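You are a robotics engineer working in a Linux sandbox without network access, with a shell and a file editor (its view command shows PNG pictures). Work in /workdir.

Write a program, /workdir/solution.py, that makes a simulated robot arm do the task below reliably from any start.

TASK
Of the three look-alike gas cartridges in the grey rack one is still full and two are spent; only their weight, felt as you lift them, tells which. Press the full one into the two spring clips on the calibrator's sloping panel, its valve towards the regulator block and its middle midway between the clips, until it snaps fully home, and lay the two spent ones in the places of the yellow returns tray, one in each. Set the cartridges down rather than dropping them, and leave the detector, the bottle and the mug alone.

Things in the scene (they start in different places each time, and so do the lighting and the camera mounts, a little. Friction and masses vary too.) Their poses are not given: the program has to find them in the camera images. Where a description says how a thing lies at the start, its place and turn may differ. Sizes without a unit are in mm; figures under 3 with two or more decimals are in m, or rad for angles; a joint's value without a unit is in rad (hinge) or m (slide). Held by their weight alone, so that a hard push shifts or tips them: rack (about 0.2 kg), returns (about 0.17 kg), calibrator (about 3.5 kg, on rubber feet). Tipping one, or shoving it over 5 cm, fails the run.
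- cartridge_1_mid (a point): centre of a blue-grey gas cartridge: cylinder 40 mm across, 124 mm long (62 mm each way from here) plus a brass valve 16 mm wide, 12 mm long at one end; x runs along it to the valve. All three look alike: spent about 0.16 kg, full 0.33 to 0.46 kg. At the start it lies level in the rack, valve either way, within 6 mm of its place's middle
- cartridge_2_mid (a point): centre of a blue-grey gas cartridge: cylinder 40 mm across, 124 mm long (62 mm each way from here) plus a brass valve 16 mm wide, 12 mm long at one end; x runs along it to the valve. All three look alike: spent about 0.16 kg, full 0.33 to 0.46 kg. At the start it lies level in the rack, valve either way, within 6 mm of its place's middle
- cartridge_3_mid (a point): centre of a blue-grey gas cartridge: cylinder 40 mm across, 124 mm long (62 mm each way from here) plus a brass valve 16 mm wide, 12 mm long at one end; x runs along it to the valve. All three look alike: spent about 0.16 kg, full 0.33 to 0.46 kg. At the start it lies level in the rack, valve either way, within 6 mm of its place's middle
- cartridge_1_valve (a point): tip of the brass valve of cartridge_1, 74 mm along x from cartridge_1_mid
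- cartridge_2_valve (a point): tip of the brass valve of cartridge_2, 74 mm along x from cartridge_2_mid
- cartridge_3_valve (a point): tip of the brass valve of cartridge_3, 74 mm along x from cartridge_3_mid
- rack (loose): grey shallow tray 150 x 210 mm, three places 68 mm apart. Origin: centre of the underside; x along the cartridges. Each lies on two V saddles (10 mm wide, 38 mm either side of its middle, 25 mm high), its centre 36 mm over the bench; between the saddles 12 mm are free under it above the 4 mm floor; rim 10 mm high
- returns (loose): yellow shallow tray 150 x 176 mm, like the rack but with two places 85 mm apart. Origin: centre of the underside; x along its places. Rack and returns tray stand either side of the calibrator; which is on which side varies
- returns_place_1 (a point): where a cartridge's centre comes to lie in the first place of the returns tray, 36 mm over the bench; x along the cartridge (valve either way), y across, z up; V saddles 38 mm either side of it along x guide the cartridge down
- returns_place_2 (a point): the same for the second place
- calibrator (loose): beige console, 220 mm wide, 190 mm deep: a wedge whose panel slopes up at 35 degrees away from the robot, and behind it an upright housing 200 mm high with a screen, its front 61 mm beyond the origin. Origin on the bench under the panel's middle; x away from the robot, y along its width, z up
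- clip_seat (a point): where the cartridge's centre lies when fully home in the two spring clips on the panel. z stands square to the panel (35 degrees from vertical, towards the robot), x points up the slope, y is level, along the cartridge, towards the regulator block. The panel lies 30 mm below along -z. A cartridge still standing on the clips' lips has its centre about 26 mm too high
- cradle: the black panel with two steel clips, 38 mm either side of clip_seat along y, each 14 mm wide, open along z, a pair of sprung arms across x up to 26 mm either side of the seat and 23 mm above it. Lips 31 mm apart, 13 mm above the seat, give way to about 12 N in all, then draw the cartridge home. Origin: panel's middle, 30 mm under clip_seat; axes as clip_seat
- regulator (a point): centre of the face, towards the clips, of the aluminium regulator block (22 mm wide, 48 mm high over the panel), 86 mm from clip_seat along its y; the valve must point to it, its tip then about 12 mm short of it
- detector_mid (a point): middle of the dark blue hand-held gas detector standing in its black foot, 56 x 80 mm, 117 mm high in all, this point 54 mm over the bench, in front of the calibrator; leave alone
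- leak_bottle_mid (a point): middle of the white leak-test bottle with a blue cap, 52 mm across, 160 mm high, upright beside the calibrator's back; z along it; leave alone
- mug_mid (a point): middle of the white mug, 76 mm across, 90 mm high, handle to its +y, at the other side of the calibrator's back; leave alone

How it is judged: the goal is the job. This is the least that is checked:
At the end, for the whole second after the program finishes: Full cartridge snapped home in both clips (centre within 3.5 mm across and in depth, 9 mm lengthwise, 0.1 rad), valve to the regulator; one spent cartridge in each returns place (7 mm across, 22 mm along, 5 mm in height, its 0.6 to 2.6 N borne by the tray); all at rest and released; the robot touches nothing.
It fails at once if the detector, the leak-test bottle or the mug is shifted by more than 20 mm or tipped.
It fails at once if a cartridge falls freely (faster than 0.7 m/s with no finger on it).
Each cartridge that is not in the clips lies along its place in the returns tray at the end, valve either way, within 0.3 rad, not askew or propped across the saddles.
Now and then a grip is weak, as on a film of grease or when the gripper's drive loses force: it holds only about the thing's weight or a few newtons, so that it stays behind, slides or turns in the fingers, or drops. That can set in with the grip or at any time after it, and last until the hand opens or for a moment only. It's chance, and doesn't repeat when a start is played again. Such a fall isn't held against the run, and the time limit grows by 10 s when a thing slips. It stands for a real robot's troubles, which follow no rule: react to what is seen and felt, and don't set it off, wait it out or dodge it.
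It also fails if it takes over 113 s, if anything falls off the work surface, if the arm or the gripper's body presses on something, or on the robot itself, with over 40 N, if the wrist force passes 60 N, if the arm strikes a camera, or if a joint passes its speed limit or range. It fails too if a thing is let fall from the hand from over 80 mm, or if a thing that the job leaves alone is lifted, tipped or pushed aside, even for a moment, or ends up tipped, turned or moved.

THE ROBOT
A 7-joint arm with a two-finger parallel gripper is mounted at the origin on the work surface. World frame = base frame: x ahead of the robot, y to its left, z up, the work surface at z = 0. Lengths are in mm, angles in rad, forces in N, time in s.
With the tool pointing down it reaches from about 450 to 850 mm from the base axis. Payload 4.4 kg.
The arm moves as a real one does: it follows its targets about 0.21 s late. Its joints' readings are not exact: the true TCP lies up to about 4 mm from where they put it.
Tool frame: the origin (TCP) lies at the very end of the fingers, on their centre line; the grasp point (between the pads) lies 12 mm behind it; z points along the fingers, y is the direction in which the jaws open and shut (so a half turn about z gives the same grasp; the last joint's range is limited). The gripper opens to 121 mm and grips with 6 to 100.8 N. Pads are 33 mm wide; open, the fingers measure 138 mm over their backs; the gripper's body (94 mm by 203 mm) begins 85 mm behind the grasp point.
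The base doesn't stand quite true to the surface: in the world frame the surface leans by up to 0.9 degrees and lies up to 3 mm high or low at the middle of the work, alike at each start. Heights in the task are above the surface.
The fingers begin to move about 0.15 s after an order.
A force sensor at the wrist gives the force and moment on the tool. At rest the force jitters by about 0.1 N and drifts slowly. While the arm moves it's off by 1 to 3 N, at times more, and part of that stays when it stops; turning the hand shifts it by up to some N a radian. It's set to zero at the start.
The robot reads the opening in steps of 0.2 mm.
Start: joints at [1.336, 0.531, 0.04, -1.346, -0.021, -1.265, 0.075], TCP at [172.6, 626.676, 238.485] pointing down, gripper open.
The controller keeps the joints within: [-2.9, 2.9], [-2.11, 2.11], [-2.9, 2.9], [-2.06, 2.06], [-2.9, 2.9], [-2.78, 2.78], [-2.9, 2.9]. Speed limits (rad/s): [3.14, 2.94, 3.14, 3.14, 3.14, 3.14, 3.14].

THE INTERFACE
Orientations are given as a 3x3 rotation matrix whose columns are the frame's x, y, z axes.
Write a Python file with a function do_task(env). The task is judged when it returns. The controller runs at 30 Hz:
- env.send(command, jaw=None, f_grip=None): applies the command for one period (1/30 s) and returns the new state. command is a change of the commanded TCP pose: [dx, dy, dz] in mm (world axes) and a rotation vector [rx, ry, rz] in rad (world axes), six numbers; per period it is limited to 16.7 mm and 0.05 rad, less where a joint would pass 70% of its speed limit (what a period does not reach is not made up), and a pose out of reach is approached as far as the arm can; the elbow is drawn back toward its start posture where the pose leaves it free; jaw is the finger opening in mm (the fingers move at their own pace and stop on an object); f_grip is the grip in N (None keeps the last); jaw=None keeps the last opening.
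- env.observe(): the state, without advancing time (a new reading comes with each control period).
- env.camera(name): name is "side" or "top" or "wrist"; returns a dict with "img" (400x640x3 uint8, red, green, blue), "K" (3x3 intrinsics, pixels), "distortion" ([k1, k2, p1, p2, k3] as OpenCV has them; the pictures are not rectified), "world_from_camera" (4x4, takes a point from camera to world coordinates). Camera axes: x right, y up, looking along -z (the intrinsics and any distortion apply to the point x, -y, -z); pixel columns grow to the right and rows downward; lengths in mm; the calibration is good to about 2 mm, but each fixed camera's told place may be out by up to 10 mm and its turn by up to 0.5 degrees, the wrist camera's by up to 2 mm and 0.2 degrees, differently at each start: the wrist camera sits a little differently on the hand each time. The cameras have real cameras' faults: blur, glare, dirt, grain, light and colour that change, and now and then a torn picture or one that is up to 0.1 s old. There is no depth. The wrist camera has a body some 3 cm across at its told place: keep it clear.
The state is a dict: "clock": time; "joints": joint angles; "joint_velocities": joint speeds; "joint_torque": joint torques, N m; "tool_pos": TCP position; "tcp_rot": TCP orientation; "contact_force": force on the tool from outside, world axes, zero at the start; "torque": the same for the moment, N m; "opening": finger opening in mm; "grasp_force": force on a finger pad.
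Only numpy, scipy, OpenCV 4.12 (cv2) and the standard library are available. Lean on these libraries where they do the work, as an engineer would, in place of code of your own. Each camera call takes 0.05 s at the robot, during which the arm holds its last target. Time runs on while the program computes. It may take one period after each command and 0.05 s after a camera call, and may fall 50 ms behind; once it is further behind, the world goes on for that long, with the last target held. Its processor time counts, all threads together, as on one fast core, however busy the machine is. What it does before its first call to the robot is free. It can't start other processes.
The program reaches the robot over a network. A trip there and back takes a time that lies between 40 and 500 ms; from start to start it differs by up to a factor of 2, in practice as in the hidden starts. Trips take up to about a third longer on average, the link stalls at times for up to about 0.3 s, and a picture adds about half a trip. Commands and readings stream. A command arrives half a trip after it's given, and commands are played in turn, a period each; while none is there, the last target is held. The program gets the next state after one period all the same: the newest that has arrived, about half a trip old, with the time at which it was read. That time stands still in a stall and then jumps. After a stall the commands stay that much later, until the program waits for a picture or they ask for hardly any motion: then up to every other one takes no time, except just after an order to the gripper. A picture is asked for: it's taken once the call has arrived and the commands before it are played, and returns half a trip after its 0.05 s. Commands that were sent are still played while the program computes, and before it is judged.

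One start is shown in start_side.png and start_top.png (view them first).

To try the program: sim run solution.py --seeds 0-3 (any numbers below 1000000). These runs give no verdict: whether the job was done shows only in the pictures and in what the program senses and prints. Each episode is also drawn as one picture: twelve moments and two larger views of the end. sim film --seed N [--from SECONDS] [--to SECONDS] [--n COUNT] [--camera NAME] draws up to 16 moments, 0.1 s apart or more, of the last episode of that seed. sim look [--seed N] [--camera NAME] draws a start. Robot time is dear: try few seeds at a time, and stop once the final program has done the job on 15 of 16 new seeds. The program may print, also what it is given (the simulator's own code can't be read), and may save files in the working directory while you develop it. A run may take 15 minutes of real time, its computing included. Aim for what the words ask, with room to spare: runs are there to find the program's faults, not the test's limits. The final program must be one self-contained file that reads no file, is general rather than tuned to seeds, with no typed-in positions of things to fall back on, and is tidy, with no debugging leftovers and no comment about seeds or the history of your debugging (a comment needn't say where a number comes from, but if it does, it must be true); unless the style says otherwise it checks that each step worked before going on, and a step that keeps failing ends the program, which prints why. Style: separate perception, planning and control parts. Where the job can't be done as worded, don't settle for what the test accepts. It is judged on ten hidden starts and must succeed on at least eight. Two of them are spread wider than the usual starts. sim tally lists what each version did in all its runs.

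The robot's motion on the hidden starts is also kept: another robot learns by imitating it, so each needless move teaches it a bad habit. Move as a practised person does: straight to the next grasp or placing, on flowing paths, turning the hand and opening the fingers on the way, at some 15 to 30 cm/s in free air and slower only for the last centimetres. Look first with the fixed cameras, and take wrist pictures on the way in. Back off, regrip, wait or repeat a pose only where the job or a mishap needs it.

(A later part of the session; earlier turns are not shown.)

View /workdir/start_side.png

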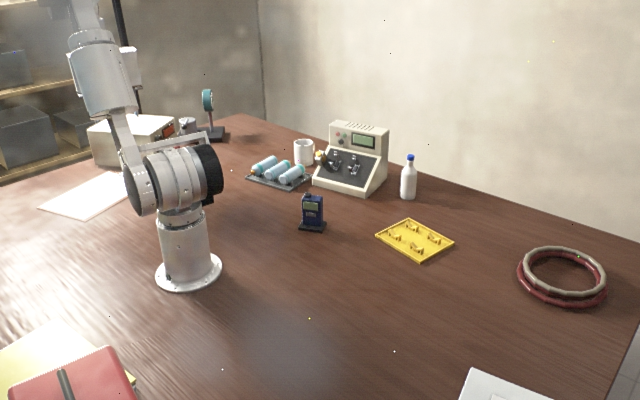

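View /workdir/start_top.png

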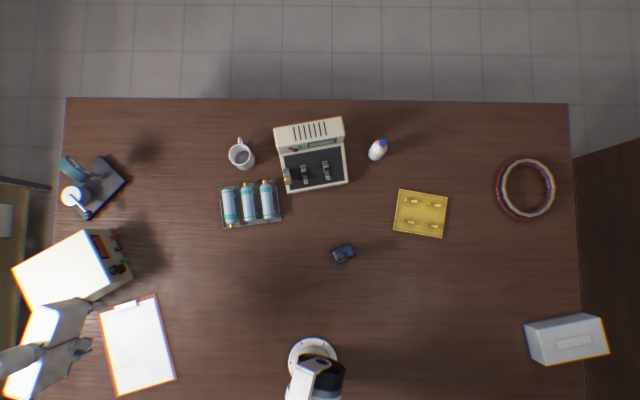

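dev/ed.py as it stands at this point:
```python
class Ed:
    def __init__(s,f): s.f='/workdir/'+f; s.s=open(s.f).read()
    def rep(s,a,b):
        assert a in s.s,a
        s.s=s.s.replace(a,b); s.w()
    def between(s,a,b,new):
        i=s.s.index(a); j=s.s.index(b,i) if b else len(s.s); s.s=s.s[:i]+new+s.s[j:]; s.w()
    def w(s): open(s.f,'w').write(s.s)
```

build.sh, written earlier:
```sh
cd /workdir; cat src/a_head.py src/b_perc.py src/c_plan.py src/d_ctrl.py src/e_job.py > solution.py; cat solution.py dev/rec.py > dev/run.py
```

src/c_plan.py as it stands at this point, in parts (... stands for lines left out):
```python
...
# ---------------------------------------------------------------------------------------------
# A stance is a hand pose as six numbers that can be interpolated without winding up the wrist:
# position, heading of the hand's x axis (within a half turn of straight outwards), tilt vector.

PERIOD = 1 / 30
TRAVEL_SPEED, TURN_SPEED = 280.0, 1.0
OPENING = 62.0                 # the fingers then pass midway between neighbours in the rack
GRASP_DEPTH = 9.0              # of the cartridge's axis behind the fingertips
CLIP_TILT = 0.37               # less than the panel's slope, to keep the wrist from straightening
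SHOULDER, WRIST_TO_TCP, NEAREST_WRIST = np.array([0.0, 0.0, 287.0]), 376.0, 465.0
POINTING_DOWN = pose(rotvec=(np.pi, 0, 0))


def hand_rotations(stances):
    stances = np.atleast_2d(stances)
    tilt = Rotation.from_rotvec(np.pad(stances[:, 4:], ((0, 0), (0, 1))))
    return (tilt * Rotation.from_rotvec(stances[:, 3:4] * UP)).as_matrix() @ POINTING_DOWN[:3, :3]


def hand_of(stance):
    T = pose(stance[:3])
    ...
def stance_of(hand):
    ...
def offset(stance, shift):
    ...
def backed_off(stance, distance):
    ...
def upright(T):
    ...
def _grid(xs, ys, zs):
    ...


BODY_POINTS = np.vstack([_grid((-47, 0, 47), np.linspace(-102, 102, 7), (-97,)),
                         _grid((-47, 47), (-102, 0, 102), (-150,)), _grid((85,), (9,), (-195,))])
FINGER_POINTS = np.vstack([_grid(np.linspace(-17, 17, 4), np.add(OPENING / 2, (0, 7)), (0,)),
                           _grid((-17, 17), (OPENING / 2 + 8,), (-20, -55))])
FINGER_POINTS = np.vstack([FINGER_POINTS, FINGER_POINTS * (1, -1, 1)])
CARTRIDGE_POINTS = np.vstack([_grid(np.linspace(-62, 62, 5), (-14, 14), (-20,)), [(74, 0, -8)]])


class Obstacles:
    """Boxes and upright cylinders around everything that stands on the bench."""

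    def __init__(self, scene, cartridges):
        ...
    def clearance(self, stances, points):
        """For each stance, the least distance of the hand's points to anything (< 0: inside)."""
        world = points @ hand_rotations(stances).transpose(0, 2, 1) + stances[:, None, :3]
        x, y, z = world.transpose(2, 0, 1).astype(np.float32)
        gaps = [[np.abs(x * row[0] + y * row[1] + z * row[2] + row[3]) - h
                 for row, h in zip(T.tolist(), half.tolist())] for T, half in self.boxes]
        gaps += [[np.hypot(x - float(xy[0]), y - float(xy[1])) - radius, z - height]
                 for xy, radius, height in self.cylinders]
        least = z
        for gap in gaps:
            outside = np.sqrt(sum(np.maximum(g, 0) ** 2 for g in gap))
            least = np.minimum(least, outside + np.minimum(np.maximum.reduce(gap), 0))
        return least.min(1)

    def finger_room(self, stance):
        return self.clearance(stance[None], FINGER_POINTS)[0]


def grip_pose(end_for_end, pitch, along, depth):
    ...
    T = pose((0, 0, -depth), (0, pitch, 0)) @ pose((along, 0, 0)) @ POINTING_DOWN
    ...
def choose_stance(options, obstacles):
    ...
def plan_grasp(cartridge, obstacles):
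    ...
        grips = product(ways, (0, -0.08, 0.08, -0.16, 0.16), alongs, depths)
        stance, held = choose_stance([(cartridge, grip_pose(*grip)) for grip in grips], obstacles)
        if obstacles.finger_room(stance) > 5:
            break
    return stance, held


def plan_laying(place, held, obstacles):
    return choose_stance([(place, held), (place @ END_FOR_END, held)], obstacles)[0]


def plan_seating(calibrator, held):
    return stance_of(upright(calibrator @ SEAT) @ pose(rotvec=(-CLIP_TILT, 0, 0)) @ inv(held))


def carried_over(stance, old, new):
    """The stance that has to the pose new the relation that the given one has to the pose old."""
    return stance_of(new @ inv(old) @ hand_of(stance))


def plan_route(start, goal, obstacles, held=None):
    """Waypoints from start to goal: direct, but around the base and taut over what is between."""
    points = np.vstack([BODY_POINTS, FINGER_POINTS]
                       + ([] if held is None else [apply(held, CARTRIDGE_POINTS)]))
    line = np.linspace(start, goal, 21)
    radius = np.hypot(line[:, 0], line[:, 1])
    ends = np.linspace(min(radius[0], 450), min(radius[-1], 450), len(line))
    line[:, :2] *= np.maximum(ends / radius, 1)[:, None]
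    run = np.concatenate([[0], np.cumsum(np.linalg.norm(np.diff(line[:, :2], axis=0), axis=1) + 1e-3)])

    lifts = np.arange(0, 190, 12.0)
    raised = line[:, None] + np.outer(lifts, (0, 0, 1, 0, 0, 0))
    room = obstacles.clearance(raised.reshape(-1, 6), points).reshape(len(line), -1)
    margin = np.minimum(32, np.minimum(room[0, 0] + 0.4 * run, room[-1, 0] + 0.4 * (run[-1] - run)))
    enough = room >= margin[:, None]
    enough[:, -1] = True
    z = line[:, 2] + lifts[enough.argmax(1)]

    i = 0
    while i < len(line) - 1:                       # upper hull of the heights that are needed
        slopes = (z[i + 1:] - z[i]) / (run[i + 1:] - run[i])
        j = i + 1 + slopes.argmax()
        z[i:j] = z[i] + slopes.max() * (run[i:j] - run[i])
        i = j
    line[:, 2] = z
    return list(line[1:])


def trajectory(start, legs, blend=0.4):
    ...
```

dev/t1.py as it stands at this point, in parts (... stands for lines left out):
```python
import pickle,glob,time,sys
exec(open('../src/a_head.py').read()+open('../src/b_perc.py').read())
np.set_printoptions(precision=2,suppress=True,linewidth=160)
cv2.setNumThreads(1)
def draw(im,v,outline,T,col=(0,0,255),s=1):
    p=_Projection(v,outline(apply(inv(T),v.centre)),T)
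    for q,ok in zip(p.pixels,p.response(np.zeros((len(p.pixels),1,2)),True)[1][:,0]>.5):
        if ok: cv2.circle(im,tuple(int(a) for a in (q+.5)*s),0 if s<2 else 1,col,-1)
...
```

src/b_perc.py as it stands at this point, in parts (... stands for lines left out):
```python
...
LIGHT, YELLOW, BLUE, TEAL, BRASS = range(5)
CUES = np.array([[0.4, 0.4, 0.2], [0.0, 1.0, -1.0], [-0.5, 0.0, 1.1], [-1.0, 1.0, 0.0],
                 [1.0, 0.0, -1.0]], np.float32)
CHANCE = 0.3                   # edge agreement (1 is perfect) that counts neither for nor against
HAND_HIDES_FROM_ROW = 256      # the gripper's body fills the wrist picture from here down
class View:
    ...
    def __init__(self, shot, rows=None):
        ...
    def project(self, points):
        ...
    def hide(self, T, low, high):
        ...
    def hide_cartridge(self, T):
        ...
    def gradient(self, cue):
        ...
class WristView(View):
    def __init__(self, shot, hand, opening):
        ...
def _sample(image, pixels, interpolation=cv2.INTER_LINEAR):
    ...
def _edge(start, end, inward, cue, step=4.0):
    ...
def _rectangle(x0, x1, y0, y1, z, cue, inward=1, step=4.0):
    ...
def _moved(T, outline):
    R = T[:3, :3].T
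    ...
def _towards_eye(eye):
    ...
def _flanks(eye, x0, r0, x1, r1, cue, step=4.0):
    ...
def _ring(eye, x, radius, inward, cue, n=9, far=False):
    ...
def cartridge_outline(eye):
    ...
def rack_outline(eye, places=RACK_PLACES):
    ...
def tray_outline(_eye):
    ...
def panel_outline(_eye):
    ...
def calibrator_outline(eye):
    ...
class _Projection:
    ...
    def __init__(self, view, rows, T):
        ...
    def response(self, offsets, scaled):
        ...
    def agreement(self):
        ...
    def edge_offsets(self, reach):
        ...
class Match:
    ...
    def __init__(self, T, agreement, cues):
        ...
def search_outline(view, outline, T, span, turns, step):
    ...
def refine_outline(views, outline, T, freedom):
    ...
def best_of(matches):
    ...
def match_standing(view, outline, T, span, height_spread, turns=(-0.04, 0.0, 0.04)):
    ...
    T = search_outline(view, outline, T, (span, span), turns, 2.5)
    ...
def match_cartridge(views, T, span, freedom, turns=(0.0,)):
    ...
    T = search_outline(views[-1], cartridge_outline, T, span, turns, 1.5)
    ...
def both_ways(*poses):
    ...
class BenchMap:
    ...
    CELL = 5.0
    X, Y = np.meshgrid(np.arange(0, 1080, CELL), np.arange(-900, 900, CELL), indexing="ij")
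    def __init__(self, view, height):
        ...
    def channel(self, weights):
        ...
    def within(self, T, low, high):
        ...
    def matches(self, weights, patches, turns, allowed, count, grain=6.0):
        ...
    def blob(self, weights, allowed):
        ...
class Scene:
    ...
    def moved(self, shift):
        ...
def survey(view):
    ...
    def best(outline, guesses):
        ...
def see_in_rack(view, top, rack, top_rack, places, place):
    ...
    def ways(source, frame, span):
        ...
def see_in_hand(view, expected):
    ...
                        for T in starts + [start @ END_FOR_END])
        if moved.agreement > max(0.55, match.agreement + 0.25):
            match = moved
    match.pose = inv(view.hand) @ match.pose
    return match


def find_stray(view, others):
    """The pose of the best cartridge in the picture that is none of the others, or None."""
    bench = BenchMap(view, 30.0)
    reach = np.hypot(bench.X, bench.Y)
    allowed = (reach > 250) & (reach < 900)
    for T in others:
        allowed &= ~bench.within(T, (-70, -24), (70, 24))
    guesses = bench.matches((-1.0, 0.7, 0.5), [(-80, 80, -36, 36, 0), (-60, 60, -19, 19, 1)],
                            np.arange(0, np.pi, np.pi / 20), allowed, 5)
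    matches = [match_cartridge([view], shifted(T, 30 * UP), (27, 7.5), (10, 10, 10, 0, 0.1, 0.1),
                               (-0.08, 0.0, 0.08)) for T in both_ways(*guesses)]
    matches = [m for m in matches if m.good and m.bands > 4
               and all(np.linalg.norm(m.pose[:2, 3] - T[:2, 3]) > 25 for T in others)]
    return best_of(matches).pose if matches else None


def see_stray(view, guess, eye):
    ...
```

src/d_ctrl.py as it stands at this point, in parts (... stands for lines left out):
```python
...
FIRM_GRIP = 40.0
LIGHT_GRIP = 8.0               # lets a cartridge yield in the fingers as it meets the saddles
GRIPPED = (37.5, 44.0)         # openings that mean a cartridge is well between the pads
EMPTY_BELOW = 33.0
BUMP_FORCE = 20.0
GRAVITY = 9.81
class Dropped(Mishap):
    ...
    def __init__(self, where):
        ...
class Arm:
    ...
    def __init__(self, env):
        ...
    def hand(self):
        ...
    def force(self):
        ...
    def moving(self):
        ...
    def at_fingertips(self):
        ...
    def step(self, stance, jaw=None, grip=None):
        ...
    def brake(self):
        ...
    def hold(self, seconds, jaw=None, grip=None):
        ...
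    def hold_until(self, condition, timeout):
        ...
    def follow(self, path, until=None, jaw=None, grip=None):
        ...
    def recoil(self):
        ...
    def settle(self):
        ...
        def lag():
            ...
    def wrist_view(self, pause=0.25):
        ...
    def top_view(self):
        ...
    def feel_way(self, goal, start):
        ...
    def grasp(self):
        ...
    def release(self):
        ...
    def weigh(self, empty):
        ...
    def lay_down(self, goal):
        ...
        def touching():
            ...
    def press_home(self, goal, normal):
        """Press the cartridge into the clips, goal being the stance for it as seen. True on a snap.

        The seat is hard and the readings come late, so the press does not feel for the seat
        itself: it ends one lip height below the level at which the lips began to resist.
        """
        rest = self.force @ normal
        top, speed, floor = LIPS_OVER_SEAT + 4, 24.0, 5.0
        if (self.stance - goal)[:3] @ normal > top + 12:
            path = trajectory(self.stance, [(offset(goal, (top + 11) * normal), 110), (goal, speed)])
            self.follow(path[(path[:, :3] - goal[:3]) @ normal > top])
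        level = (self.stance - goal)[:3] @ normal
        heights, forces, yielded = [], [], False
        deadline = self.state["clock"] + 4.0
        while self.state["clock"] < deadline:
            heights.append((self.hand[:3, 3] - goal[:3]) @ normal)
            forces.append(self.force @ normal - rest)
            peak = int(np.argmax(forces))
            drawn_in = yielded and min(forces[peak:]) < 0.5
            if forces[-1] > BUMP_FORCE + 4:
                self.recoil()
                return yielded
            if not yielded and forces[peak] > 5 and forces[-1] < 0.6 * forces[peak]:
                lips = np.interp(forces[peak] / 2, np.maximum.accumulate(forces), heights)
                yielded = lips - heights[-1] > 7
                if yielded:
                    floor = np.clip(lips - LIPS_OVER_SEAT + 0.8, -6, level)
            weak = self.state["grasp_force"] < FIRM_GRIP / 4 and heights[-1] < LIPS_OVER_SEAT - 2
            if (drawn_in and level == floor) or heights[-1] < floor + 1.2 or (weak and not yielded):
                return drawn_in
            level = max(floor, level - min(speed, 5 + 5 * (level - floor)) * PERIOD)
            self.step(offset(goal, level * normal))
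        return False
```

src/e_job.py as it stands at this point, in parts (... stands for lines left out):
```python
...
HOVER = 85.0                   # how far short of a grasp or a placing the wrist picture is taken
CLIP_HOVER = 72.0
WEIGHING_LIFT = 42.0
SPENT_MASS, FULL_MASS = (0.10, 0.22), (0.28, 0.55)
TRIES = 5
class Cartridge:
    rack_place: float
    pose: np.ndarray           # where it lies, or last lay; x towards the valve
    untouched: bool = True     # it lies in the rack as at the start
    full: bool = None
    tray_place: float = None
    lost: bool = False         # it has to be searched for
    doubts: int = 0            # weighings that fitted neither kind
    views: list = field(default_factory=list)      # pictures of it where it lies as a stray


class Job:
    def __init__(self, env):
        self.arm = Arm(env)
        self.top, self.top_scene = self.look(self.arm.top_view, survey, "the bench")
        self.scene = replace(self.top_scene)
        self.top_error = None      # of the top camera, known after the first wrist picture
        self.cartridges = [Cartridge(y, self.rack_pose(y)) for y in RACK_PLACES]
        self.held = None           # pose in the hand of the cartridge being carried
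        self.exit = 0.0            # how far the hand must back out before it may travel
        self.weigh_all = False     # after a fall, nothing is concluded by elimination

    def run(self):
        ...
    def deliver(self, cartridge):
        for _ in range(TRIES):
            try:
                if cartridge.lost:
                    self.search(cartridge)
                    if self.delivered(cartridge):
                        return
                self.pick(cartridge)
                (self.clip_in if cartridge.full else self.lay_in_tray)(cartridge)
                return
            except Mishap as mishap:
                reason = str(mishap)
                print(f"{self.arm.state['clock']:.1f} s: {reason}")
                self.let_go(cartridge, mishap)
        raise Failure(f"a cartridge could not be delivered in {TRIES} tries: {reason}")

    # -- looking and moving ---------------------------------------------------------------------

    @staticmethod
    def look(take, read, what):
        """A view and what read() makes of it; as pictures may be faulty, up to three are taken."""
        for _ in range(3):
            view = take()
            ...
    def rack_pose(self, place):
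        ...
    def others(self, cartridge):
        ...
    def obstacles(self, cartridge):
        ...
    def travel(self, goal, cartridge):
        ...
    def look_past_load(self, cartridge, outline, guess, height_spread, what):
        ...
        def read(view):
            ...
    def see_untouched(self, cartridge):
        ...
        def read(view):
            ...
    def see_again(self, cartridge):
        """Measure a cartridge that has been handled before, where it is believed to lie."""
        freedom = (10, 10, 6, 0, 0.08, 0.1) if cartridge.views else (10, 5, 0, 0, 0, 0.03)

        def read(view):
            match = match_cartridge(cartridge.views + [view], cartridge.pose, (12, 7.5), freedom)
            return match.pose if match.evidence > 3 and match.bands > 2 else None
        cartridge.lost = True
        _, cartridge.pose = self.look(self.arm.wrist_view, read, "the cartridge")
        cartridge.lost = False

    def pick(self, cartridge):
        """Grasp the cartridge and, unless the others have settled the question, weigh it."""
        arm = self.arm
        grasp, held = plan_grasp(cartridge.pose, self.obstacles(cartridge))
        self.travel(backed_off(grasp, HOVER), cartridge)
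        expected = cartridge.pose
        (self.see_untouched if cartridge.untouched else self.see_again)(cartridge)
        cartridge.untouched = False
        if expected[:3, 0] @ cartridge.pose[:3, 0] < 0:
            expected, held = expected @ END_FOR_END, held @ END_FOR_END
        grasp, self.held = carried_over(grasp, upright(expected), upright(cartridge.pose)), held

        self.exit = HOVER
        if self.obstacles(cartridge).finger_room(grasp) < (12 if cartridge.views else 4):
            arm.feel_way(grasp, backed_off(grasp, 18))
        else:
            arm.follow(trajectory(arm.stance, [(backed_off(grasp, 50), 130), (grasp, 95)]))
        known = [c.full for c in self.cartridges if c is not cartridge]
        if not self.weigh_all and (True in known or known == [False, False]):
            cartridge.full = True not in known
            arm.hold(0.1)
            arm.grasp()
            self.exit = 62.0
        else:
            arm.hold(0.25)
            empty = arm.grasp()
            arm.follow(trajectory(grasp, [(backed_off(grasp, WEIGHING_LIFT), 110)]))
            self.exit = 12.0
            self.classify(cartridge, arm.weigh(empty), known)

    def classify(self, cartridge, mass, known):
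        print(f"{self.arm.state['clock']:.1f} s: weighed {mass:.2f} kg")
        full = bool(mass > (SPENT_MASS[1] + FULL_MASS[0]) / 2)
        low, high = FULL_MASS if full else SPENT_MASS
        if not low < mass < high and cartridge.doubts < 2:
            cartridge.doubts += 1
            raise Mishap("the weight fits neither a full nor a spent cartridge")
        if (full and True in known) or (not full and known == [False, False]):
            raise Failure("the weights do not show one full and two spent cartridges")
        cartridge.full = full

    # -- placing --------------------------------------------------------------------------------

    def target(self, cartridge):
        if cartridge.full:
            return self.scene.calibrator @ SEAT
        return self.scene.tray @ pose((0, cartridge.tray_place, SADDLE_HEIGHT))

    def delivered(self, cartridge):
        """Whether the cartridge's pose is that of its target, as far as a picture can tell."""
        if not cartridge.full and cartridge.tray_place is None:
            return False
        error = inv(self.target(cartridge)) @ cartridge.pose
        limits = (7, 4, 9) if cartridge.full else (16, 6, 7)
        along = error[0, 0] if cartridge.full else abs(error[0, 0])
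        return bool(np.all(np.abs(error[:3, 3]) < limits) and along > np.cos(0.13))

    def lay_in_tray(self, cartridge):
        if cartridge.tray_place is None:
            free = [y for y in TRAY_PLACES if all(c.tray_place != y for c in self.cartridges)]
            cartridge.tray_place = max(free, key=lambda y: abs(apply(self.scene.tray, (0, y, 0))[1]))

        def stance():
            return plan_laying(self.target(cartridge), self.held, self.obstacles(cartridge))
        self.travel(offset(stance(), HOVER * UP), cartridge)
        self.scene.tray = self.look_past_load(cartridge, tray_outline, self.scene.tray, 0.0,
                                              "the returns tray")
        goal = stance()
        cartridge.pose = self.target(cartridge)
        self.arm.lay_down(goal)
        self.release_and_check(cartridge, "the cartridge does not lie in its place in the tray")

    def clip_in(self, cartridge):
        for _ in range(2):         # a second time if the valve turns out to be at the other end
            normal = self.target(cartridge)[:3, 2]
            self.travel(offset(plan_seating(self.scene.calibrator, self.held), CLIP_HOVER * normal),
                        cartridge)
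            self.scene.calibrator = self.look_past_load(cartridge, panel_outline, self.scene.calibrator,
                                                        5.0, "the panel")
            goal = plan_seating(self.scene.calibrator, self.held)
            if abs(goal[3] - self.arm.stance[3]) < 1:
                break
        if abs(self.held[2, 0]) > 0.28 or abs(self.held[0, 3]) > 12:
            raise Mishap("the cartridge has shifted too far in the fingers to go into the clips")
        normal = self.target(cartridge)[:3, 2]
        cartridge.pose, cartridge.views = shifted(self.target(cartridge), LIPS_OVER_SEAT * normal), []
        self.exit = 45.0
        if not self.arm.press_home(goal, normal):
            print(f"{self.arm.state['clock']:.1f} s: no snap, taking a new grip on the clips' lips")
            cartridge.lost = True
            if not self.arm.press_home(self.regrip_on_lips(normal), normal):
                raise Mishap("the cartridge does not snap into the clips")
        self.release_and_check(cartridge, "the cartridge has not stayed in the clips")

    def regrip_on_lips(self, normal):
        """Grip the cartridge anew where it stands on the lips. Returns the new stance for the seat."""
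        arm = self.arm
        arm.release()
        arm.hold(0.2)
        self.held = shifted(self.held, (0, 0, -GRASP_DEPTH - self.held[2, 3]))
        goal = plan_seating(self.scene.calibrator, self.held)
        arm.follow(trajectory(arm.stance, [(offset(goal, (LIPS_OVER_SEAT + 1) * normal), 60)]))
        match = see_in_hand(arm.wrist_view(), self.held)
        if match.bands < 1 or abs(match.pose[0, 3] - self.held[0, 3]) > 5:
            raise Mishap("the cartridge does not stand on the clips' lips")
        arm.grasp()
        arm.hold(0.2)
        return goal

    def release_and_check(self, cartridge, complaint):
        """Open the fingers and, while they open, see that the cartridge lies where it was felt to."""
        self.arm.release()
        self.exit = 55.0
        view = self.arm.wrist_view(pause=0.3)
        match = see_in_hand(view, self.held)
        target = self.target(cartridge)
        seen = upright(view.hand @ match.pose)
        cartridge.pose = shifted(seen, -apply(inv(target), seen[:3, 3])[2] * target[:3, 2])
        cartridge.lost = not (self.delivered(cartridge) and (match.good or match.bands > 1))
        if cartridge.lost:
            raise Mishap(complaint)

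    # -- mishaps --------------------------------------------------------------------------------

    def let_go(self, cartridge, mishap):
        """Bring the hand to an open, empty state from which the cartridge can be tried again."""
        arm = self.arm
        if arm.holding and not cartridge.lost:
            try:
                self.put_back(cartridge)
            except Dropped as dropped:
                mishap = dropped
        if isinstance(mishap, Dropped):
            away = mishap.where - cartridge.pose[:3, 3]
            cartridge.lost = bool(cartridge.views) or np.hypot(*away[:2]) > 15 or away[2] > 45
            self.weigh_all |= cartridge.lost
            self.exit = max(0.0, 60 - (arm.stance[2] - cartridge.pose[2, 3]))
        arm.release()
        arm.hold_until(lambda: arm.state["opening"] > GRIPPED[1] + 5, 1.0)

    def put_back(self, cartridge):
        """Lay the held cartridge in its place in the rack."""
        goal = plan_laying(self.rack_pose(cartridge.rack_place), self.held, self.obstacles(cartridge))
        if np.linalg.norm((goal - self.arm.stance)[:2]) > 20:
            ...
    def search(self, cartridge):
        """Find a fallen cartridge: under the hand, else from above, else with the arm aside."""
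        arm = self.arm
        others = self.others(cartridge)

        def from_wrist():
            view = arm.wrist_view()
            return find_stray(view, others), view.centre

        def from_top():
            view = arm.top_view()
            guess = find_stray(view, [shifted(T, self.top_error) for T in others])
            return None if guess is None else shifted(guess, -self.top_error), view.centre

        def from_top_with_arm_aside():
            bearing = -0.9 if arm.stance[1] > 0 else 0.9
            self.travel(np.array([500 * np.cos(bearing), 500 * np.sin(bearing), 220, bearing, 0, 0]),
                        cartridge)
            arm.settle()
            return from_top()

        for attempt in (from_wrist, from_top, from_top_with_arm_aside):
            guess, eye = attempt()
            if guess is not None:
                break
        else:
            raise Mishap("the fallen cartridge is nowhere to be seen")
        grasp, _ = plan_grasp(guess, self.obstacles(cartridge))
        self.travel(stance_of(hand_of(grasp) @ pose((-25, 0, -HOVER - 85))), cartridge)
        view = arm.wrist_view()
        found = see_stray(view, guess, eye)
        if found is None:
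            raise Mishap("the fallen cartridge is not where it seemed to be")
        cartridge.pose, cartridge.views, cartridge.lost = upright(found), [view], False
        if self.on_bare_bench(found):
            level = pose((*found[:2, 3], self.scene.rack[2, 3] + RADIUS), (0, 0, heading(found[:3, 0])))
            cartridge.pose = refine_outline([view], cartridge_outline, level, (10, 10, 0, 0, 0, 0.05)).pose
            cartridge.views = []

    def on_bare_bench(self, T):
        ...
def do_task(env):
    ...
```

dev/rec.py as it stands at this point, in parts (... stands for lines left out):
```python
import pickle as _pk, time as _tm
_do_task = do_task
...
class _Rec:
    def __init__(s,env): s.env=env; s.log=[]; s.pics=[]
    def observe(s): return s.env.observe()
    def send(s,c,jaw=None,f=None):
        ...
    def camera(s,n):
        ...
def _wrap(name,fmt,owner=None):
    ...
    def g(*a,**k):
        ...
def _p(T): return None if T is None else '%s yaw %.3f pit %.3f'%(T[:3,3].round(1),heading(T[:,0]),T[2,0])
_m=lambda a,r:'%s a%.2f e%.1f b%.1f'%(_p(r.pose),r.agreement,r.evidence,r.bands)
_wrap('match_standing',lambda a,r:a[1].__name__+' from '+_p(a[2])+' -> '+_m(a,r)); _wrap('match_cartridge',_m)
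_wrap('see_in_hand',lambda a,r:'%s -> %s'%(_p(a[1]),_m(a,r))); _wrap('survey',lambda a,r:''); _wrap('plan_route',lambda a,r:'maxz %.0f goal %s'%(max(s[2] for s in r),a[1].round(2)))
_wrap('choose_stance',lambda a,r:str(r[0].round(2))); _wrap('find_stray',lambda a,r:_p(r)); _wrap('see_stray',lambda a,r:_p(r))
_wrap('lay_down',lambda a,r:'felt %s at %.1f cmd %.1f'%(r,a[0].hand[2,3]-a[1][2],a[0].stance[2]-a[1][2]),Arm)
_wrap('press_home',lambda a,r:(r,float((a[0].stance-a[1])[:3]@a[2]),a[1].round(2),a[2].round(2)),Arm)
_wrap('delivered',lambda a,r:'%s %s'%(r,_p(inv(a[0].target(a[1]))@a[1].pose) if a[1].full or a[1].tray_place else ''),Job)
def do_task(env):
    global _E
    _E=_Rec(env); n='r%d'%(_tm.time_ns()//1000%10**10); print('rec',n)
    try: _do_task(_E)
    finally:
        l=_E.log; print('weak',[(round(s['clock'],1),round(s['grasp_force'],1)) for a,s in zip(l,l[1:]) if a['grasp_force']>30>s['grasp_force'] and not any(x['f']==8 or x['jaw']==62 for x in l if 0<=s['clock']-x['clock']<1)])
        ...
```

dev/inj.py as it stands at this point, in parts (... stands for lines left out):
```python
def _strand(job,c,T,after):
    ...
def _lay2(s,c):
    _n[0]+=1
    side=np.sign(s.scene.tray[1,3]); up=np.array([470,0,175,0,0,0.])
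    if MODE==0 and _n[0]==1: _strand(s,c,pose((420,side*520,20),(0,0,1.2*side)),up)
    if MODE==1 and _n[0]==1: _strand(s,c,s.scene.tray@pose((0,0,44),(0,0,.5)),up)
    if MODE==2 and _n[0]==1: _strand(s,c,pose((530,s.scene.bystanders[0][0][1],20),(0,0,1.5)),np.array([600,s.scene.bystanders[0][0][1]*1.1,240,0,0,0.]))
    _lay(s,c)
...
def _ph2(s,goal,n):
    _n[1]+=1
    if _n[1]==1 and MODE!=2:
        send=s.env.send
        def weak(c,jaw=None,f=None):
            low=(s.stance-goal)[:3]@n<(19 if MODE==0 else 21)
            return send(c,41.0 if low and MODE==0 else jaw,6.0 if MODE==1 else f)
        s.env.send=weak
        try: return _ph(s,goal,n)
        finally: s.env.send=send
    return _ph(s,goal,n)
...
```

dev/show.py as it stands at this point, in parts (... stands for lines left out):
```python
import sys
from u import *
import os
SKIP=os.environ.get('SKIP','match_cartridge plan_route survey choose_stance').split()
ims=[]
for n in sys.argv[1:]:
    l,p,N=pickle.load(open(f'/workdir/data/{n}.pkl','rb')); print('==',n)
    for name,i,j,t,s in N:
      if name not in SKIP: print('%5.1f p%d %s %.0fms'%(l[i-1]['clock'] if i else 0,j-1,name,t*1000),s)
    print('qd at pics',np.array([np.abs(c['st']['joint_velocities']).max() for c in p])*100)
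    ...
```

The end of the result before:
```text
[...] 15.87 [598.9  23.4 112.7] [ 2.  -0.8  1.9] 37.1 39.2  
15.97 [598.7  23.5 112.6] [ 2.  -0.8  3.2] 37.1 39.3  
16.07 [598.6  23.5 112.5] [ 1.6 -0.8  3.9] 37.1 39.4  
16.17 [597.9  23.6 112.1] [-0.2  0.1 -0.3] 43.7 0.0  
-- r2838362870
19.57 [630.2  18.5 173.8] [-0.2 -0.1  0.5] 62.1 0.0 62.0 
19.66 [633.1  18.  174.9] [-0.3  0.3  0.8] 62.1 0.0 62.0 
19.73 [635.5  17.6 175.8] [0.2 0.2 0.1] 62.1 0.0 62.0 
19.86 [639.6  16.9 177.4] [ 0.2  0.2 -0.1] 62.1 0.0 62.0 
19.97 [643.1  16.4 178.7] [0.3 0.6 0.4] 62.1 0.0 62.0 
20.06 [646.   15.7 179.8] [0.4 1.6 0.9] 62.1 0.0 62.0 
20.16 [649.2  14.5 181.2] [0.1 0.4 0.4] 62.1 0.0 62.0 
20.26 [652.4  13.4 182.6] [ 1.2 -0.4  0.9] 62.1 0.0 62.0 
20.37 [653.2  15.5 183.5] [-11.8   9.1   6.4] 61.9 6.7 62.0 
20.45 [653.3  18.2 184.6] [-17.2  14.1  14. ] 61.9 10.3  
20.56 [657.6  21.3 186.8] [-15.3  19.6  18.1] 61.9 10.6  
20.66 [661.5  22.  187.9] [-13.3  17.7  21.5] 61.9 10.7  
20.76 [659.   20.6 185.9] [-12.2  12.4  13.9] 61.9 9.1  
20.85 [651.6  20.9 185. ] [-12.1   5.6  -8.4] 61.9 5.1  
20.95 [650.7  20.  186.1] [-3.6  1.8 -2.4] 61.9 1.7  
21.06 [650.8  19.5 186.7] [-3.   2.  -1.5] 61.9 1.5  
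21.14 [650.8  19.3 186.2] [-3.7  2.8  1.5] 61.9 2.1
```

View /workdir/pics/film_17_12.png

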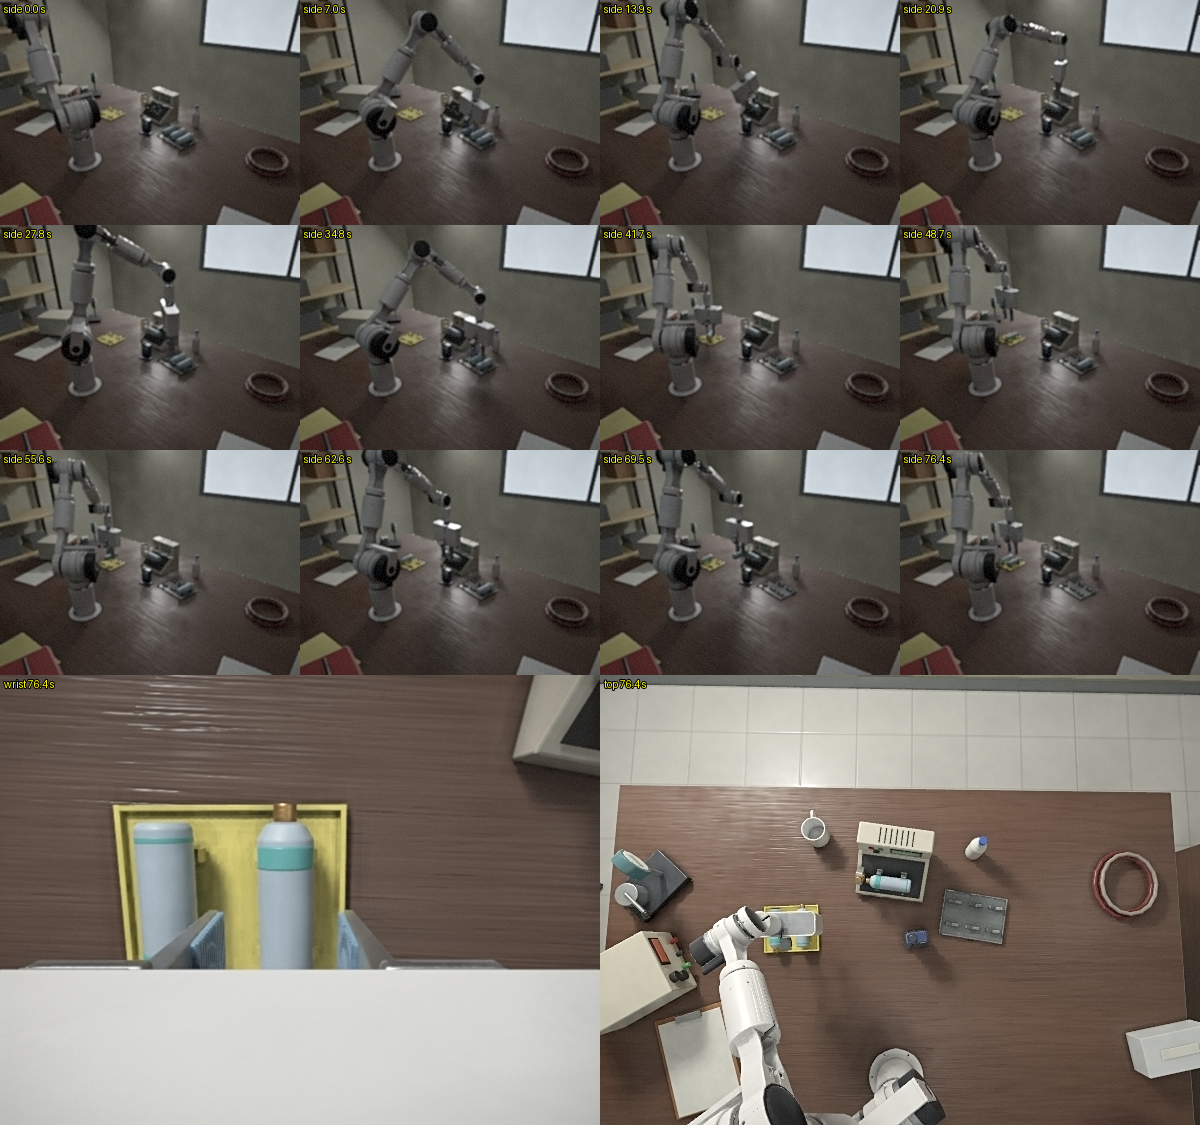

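```bash
cd /workdir/dev; python3 - <<'E'
from ed import Ed
e=Ed('src/c_plan.py')
e.rep("""        world = points @ hand_rotations(stances).transpose(0, 2, 1) + stances[:, None, :3]
        x, y, z = world.transpose(2, 0, 1).astype(np.float32)
""","""        stances = np.atleast_2d(stances)
        world = points @ hand_rotations(stances).transpose(0, 2, 1) + stances[:, None, :3]
        return self.distance(world).min(1)

    def distance(self, points):
        x, y, z = np.moveaxis(points, -1, 0).astype(np.float32)
""")
e.rep("        return least.min(1)\n","        return least\n")
e.rep("stance[None], FINGER_POINTS","stance, FINGER_POINTS")
e.rep("def plan_laying",'''def plan_vantage(guess, eye, obstacles):
    """A stance that shows the whole of a cartridge seen from eye at a guessed height."""
    towards_eye = unit(eye - guess[:3, 3])
    for _ in range(25):            # it cannot lie inside anything
        if obstacles.distance(apply(guess, [(-45, 0, 0), (0, 0, 0), (45, 0, 0)])).min() > 8:
            break
        guess = shifted(guess, 6 * towards_eye)
    grasp, _ = plan_grasp(upright(guess), obstacles)
    stance = stance_of(hand_of(grasp) @ pose((-25, 0, -165)))
    while obstacles.clearance(stance, HAND_POINTS)[0] < 25:
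        stance = offset(stance, 10 * UP)
    return stance


def plan_laying''')
e.rep("CARTRIDGE_POINTS = ","HAND_POINTS = np.vstack([BODY_POINTS, FINGER_POINTS])\nCARTRIDGE_POINTS = ")
e.rep("""np.vstack([BODY_POINTS, FINGER_POINTS]
                       + ([] if held is None else [apply(held, CARTRIDGE_POINTS)]))""","HAND_POINTS if held is None else np.vstack([HAND_POINTS, apply(held, CARTRIDGE_POINTS)])")
e.rep("def carried_over",'''def plan_pushing(calibrator, near):
    """The stance in which the fingertips, PUSH_OPENING apart, rest on a seated cartridge."""
    beyond_tips = np.sqrt(RADIUS ** 2 - (PUSH_OPENING / 2) ** 2)
    return min((plan_seating(calibrator, grip_pose(flip, 0, 0, -beyond_tips)) for flip in (False, True)),
               key=lambda stance: abs(stance[3] - near[3]))


def carried_over''')
e.rep("GRASP_DEPTH = ","PUSH_OPENING = 22.0\nGRASP_DEPTH = ")

e=Ed('src/b_perc.py')
e.rep("def find_stray",'''def see_in_clips(view, seat, height):
    """The pose of a cartridge that lies along the clips at about a height over the seat, or None."""
    match = match_cartridge([view], seat @ pose((0, 0, height)), (12, 9), (10, 5, 0, 0, 0, 0.02))
    return match.pose if match.evidence > 3 and match.bands > 1 else None


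def find_stray''')

e=Ed('src/d_ctrl.py')
e.rep("""        if (self.stance - goal)[:3] @ normal > top + 12:
            path = trajectory(self.stance, [(offset(goal, (top + 11) * normal), 110), (goal, speed)])
            self.follow(path[(path[:, :3] - goal[:3]) @ normal > top])
""","""        path = trajectory(self.stance, [(offset(goal, (top + 11) * normal), 110), (goal, speed)])
        self.follow(path[(path[:, :3] - goal[:3]) @ normal > top])
""")
e=Ed('src/e_job.py')
e.rep("        self.weigh_all = False     # after a fall, nothing is concluded by elimination\n","")
e.rep("    doubts: int","    fallen: bool = False       # then it is weighed again, to be sure which one it is\n    doubts: int")
e.rep("not self.weigh_all and","not cartridge.fallen and")
e.rep("""                    if self.delivered(cartridge):
                        return
""","""                    if self.near_target(cartridge, across=13 if cartridge.full else 6):
                        if cartridge.full:
                            self.push_home(cartridge)
                        return
""")
e.between("    def delivered","    def lay_in_tray",'''    def near_target(self, cartridge, across):
        """Whether it lies along its target. Its height, which pictures tell poorly, counts little."""
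        if not cartridge.full and cartridge.tray_place is None:
            return False
        error = inv(self.target(cartridge)) @ cartridge.pose
        limits, along = ((7, across, 36), error[0, 0]) if cartridge.full else ((16, across, 18), abs(error[0, 0]))
        return bool(np.all(np.abs(error[:3, 3]) < limits) and along > np.cos(0.13))

''')
e.rep("""        goal = stance()
        cartridge.pose = self.target(cartridge)
        self.arm.lay_down(goal)
""","""        self.arm.lay_down(stance())
""")
e.between("        normal = self.target(cartridge)[:3, 2]\n        cartridge.pose, cartridge.views = shifted","    # -- mishaps",'''        cartridge.lost = True
        if self.arm.press_home(goal, self.target(cartridge)[:3, 2]):
            self.release_and_check(cartridge, "the cartridge has not stayed in the clips")
        else:
            self.report("no snap was felt")
            self.arm.release()
            self.arm.hold(0.2)
            self.exit = 45.0
            self.push_home(cartridge)

    def push_home(self, cartridge):
        """Push a cartridge that stands on the lips home with the fingertips, which needs no grip.

        If the fingertips get down to a seated cartridge's back and it is still there, it is home.
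        """
        arm = self.arm

        def stance(level):
            return offset(plan_pushing(self.scene.calibrator, arm.stance),
                          level * self.target(cartridge)[:3, 2])

        def see(height, across):
            def read(view):
                return see_in_clips(view, self.target(cartridge), height)
            _, cartridge.pose = self.look(arm.wrist_view, read, "the cartridge in the clips")
            if not self.near_target(cartridge, across):
                raise Mishap("the cartridge does not lie true in the clips")

        def read_panel(view):
            view.hide_cartridge(self.target(cartridge) @ pose((0, 0, LIPS_OVER_SEAT)))
            match = match_standing(view, panel_outline, self.scene.calibrator, 15, 3.0)
            return match.pose if match.good else None

        cartridge.lost = True
        self.travel(stance(LIPS_OVER_SEAT + 12), cartridge)
        arm.hold(0.1, jaw=PUSH_OPENING, grip=FIRM_GRIP)
        _, self.scene.calibrator = self.look(arm.wrist_view, read_panel, "the panel")
        see(LIPS_OVER_SEAT - 6, across=13)
        self.exit = 20.0
        arm.follow(trajectory(arm.stance, [(stance(LIPS_OVER_SEAT), 40), (stance(3.0), 18)]))
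        see(0.0, across=4)
        cartridge.lost = False

    def release_and_check(self, cartridge, complaint):
        """Open the fingers and, while they open, see that the cartridge lies where it was felt to."""
        self.arm.release()
        self.exit = 55.0
        view = self.arm.wrist_view(pause=0.3)
        match = see_in_hand(view, self.held)
        cartridge.pose = upright(view.hand @ match.pose)
        cartridge.lost = not ((match.good or match.bands > 1)
                              and self.near_target(cartridge, across=4 if cartridge.full else 6))
        if cartridge.lost:
            raise Mishap(complaint)

''')
e.between("            cartridge.lost = bool(cartridge.views)","            self.exit = max","""            if cartridge.views or np.hypot(*away[:2]) > 15 or away[2] > 45:
                cartridge.lost = cartridge.fallen = True
""")
e.rep("""        grasp, _ = plan_grasp(guess, self.obstacles(cartridge))
        self.travel(stance_of(hand_of(grasp) @ pose((-25, 0, -HOVER - 85))), cartridge)
""","""        self.travel(plan_vantage(guess, eye, self.obstacles(cartridge)), cartridge)
""")
e.rep("""print(f"{self.arm.state['clock']:.1f} s: {reason}")""","self.report(reason)")
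e.rep("""print(f"{self.arm.state['clock']:.1f} s: weighed {mass:.2f} kg")""","""self.report(f"weighed {mass:.2f} kg")""")
e.rep("    # -- looking and moving","""    def report(self, news):
        print(f"{self.arm.state['clock']:.1f} s: {news}")

    # -- looking and moving""")
e.rep("""        if self.obstacles(cartridge).finger_room(grasp) < (12 if cartridge.views else 4):""","""        obstacles = self.obstacles(cartridge)
        if obstacles.clearance(grasp, HAND_POINTS)[0] < -8:
            raise Mishap("there is no room for the hand at the cartridge")
        if obstacles.finger_room(grasp) < (12 if cartridge.views else 4):""")
e=Ed('dev/rec.py'); e.rep("_wrap('delivered'","_wrap('see_in_clips',lambda a,r:r is not None and _p(inv(a[1])@r)); _wrap('near_target'")
e=Ed('dev/inj.py')
e.rep("    if MODE==0 and _n[0]==1: _strand(s,c,pose((420,side*520,20),(0,0,1.2*side)),up)\n    if MODE==1 and _n[0]==1: _strand(s,c,s.scene.tray@pose((0,0,44),(0,0,.5)),up)\n","")
e.rep("    if _n[1]==1 and MODE!=2:","""    if _n[1]==1 and MODE==3:
        s.follow(trajectory(s.stance,[(offset(goal,40*n),80),(offset(goal,23*n),15)])); s.hold(.5); s.release(); s.hold(.8)
        s.follow(trajectory(s.stance,[(backed_off(s.stance,50),80)])); raise Dropped(s.hand[:3,3])
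    if _n[1]==1 and MODE<2:""")
E
cd ..; sh build.sh; for m in 0 1 3; do (cat dev/run.py; echo "MODE=$m"; cat dev/inj.py; printf '_run=Job.deliver\ndef _d(s,c):\n    _run(s,c)\n    if c.full:\n        s.arm.follow(trajectory(s.arm.stance,[(backed_off(s.arm.stance,60),100)])); s.arm.wrist_view(); raise Failure("test over")\nJob.deliver=_d\n') > dev/inj$m.py; done
(sim run dev/inj0.py --seeds 14; sim run dev/inj1.py --seeds 12; sim run dev/inj3.py --seeds 7) | tee out.txt;  cd dev; SKIP="match_cartridge plan_route survey choose_stance" python3 show.py $(awk '/rec r/{print $2}' ../out.txt) | grep -v '^  0.0' | sed 's/from.*->//; s/pit -\?0.00.//g'
```

View /workdir/m0.png

```text
seed 14: ran (19.37 s, 0.17 s of it while the program computed)
  peaks (forces smoothed over 0.04 s; joint_speed as a share of its limit): {'wrist_N': 4.84, 'joint_speed': 0.47}
  printed:
    rec r3272930541
    6.6 s: weighed 0.40 kg
    11.3 s: no snap was felt
    Stopped: test over.
    weak [(11.3, 1.4)]
seed 14 drawn, picture: /workdir/pics/film_19_14.png
1 run
seed 12: ran (22.23 s, 0.22 s of it while the program computed)
  peaks (forces smoothed over 0.04 s; joint_speed as a share of its limit): {'wrist_N': 5.71, 'joint_speed': 0.28}
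  printed:
    rec r3313866822
    9.5 s: weighed 0.40 kg
    13.9 s: no snap was felt
    Stopped: test over.
    weak [(12.5, 6.0)]
seed 12 drawn, picture: /workdir/pics/film_20_12.png
1 run
seed 7: ran (26.51 s, 0.46 s of it while the program computed)
  peaks (forces smoothed over 0.04 s; joint_speed as a share of its limit): {'wrist_N': 5.11, 'joint_speed': 0.29}
  printed:
    rec r3361872542
    9.0 s: weighed 0.38 kg
    16.0 s: the cartridge slipped out of the fingers
    Stopped: test over.
    weak []
seed 7 drawn, picture: /workdir/pics/film_21_7.png
1 run
== r3272930541
  3.0 p2 match_standing 44ms <lambda>  [416.2 402.6  -2.6] yaw 0.092  a0.83 e130.0 b0.0
  9.1 p3 see_in_hand 14ms [ 0.  0. -9.] yaw 0.000  -> [-0.1 -0.6 -9. ] yaw -0.000  a0.89 e31.5 b17.0
  9.1 p3 match_standing 16ms panel_outline  [668.  -11.7   1.9] yaw 0.152  a0.86 e50.2 b0.0
 11.3 p3 press_home 52ms (False, 9.539777052796788, array([654.73, -13.6 ,  88.33,   1.72,   0.06,  -0.37]), array([-0.57, -0.09,  0.82]))
 12.7 p4 match_standing 19ms panel_outline  [667.3 -12.3   2.8] yaw 0.151  a0.90 e76.4 b0.0
 13.3 p5 see_in_clips 18ms [ 0.2 -0.1 20. ] yaw -0.009 
 13.3 p5 near_target 0ms True [ 0.2 -0.1 20. ] yaw -0.009 
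 15.8 p6 see_in_clips 20ms [ 0.5 -0.8 -0. ] yaw 0.001 
 15.8 p6 near_target 0ms True [ 0.5 -0.8 -0. ] yaw 0.001 
qd at pics [0.09 0.09 4.26 4.39 1.79 1.58 0.32 0.39]
[-0.1   0.32 -0.27 -1.98 -0.07 -1.27 -1.85] [ 1.34  0.64  0.15 -1.35  0.18 -0.37  0.54]
== r3313866822
  4.7 p2 match_standing 58ms <lambda>  [ 509.  -255.4   -1.5] yaw -0.146  a0.72 e106.0 b0.0
 12.0 p3 see_in_hand 12ms [ 0.  0. -9.] yaw 0.000  -> [-0.3 -1.1 -9. ] yaw -0.001  a0.71 e21.7 b10.5
 12.0 p3 match_standing 20ms panel_outline  [625.7  19.8   3.8] yaw -0.119  a0.84 e50.9 b0.0
 13.9 p3 press_home 49ms (False, 13.937339577373784, array([612.88,  21.62,  90.39,   1.45,  -0.04,  -0.37]), array([-0.57,  0.07,  0.82]))
 15.4 p4 match_standing 16ms panel_outline  [625.2  19.7   4.7] yaw -0.121  a0.84 e69.6 b0.0
 16.0 p5 see_in_clips 16ms [ 0.2 -0.1 20. ] yaw 0.000 
 16.0 p5 near_target 0ms True [ 0.2 -0.1 20. ] yaw 0.000 
 18.5 p6 see_in_clips 16ms False
 19.0 p7 see_in_clips 16ms [ 0.5 -0.8  0. ] yaw 0.004 
 19.0 p7 near_target 0ms True [ 0.5 -0.8  0. ] yaw 0.004 
qd at pics [0.16 0.14 9.21 3.   0.72 0.54 0.86 0.72 0.36]
[-0.37  0.23 -0.46 -2.05 -0.13 -1.27 -1.3 ] [ 1.34  0.68  0.11 -1.35  0.42 -0.32  0.1 ]
== r3361872542
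  4.9 p2 match_standing 34ms <lambda>  [ 545.9 -267.4   -1.6] yaw 0.137  a0.84 e133.3 b0.0
 11.3 p3 see_in_hand 14ms [ 0.  0. -9.] yaw 0.000  -> [-0.3 -1.6 -9. ] yaw -0.001  a0.79 e25.9 b15.7
 11.3 p3 match_standing 24ms panel_outline  [651.6  16.1   2.9] yaw -0.099  a0.89 e55.1 b0.0
 16.3 p4 find_stray 201ms [635.4  18.4  83.7] yaw 1.539 pit 0.152
 18.2 p5 see_stray 169ms [622.2  18.6 113.1] yaw 1.483 pit 0.046
 18.2 p5 near_target 0ms True [-0.5  0.9 19.8] yaw -0.018 pit 0.045
 20.1 p6 match_standing 16ms panel_outline  [652.2  15.8   2.3] yaw -0.099  a0.89 e76.0 b0.0
 20.7 p7 see_in_clips 19ms [-0.1  0.9 20. ] yaw -0.003 
 20.7 p7 near_target 0ms True [-0.1  0.9 20. ] yaw -0.003 
 23.2 p8 see_in_clips 16ms [ 1.4 -1.4  0. ] yaw 0.012 
 23.2 p8 near_target 0ms True [ 1.4 -1.4  0. ] yaw 0.012 
qd at pics [0.14 0.13 7.06 0.79 0.79 0.8  1.01 0.6  1.02 0.42]
[-0.3   0.24 -0.41 -2.02 -0.2  -1.27 -1.54] [ 1.34  0.69  0.08 -1.35  0.3  -0.35  0.08]
```

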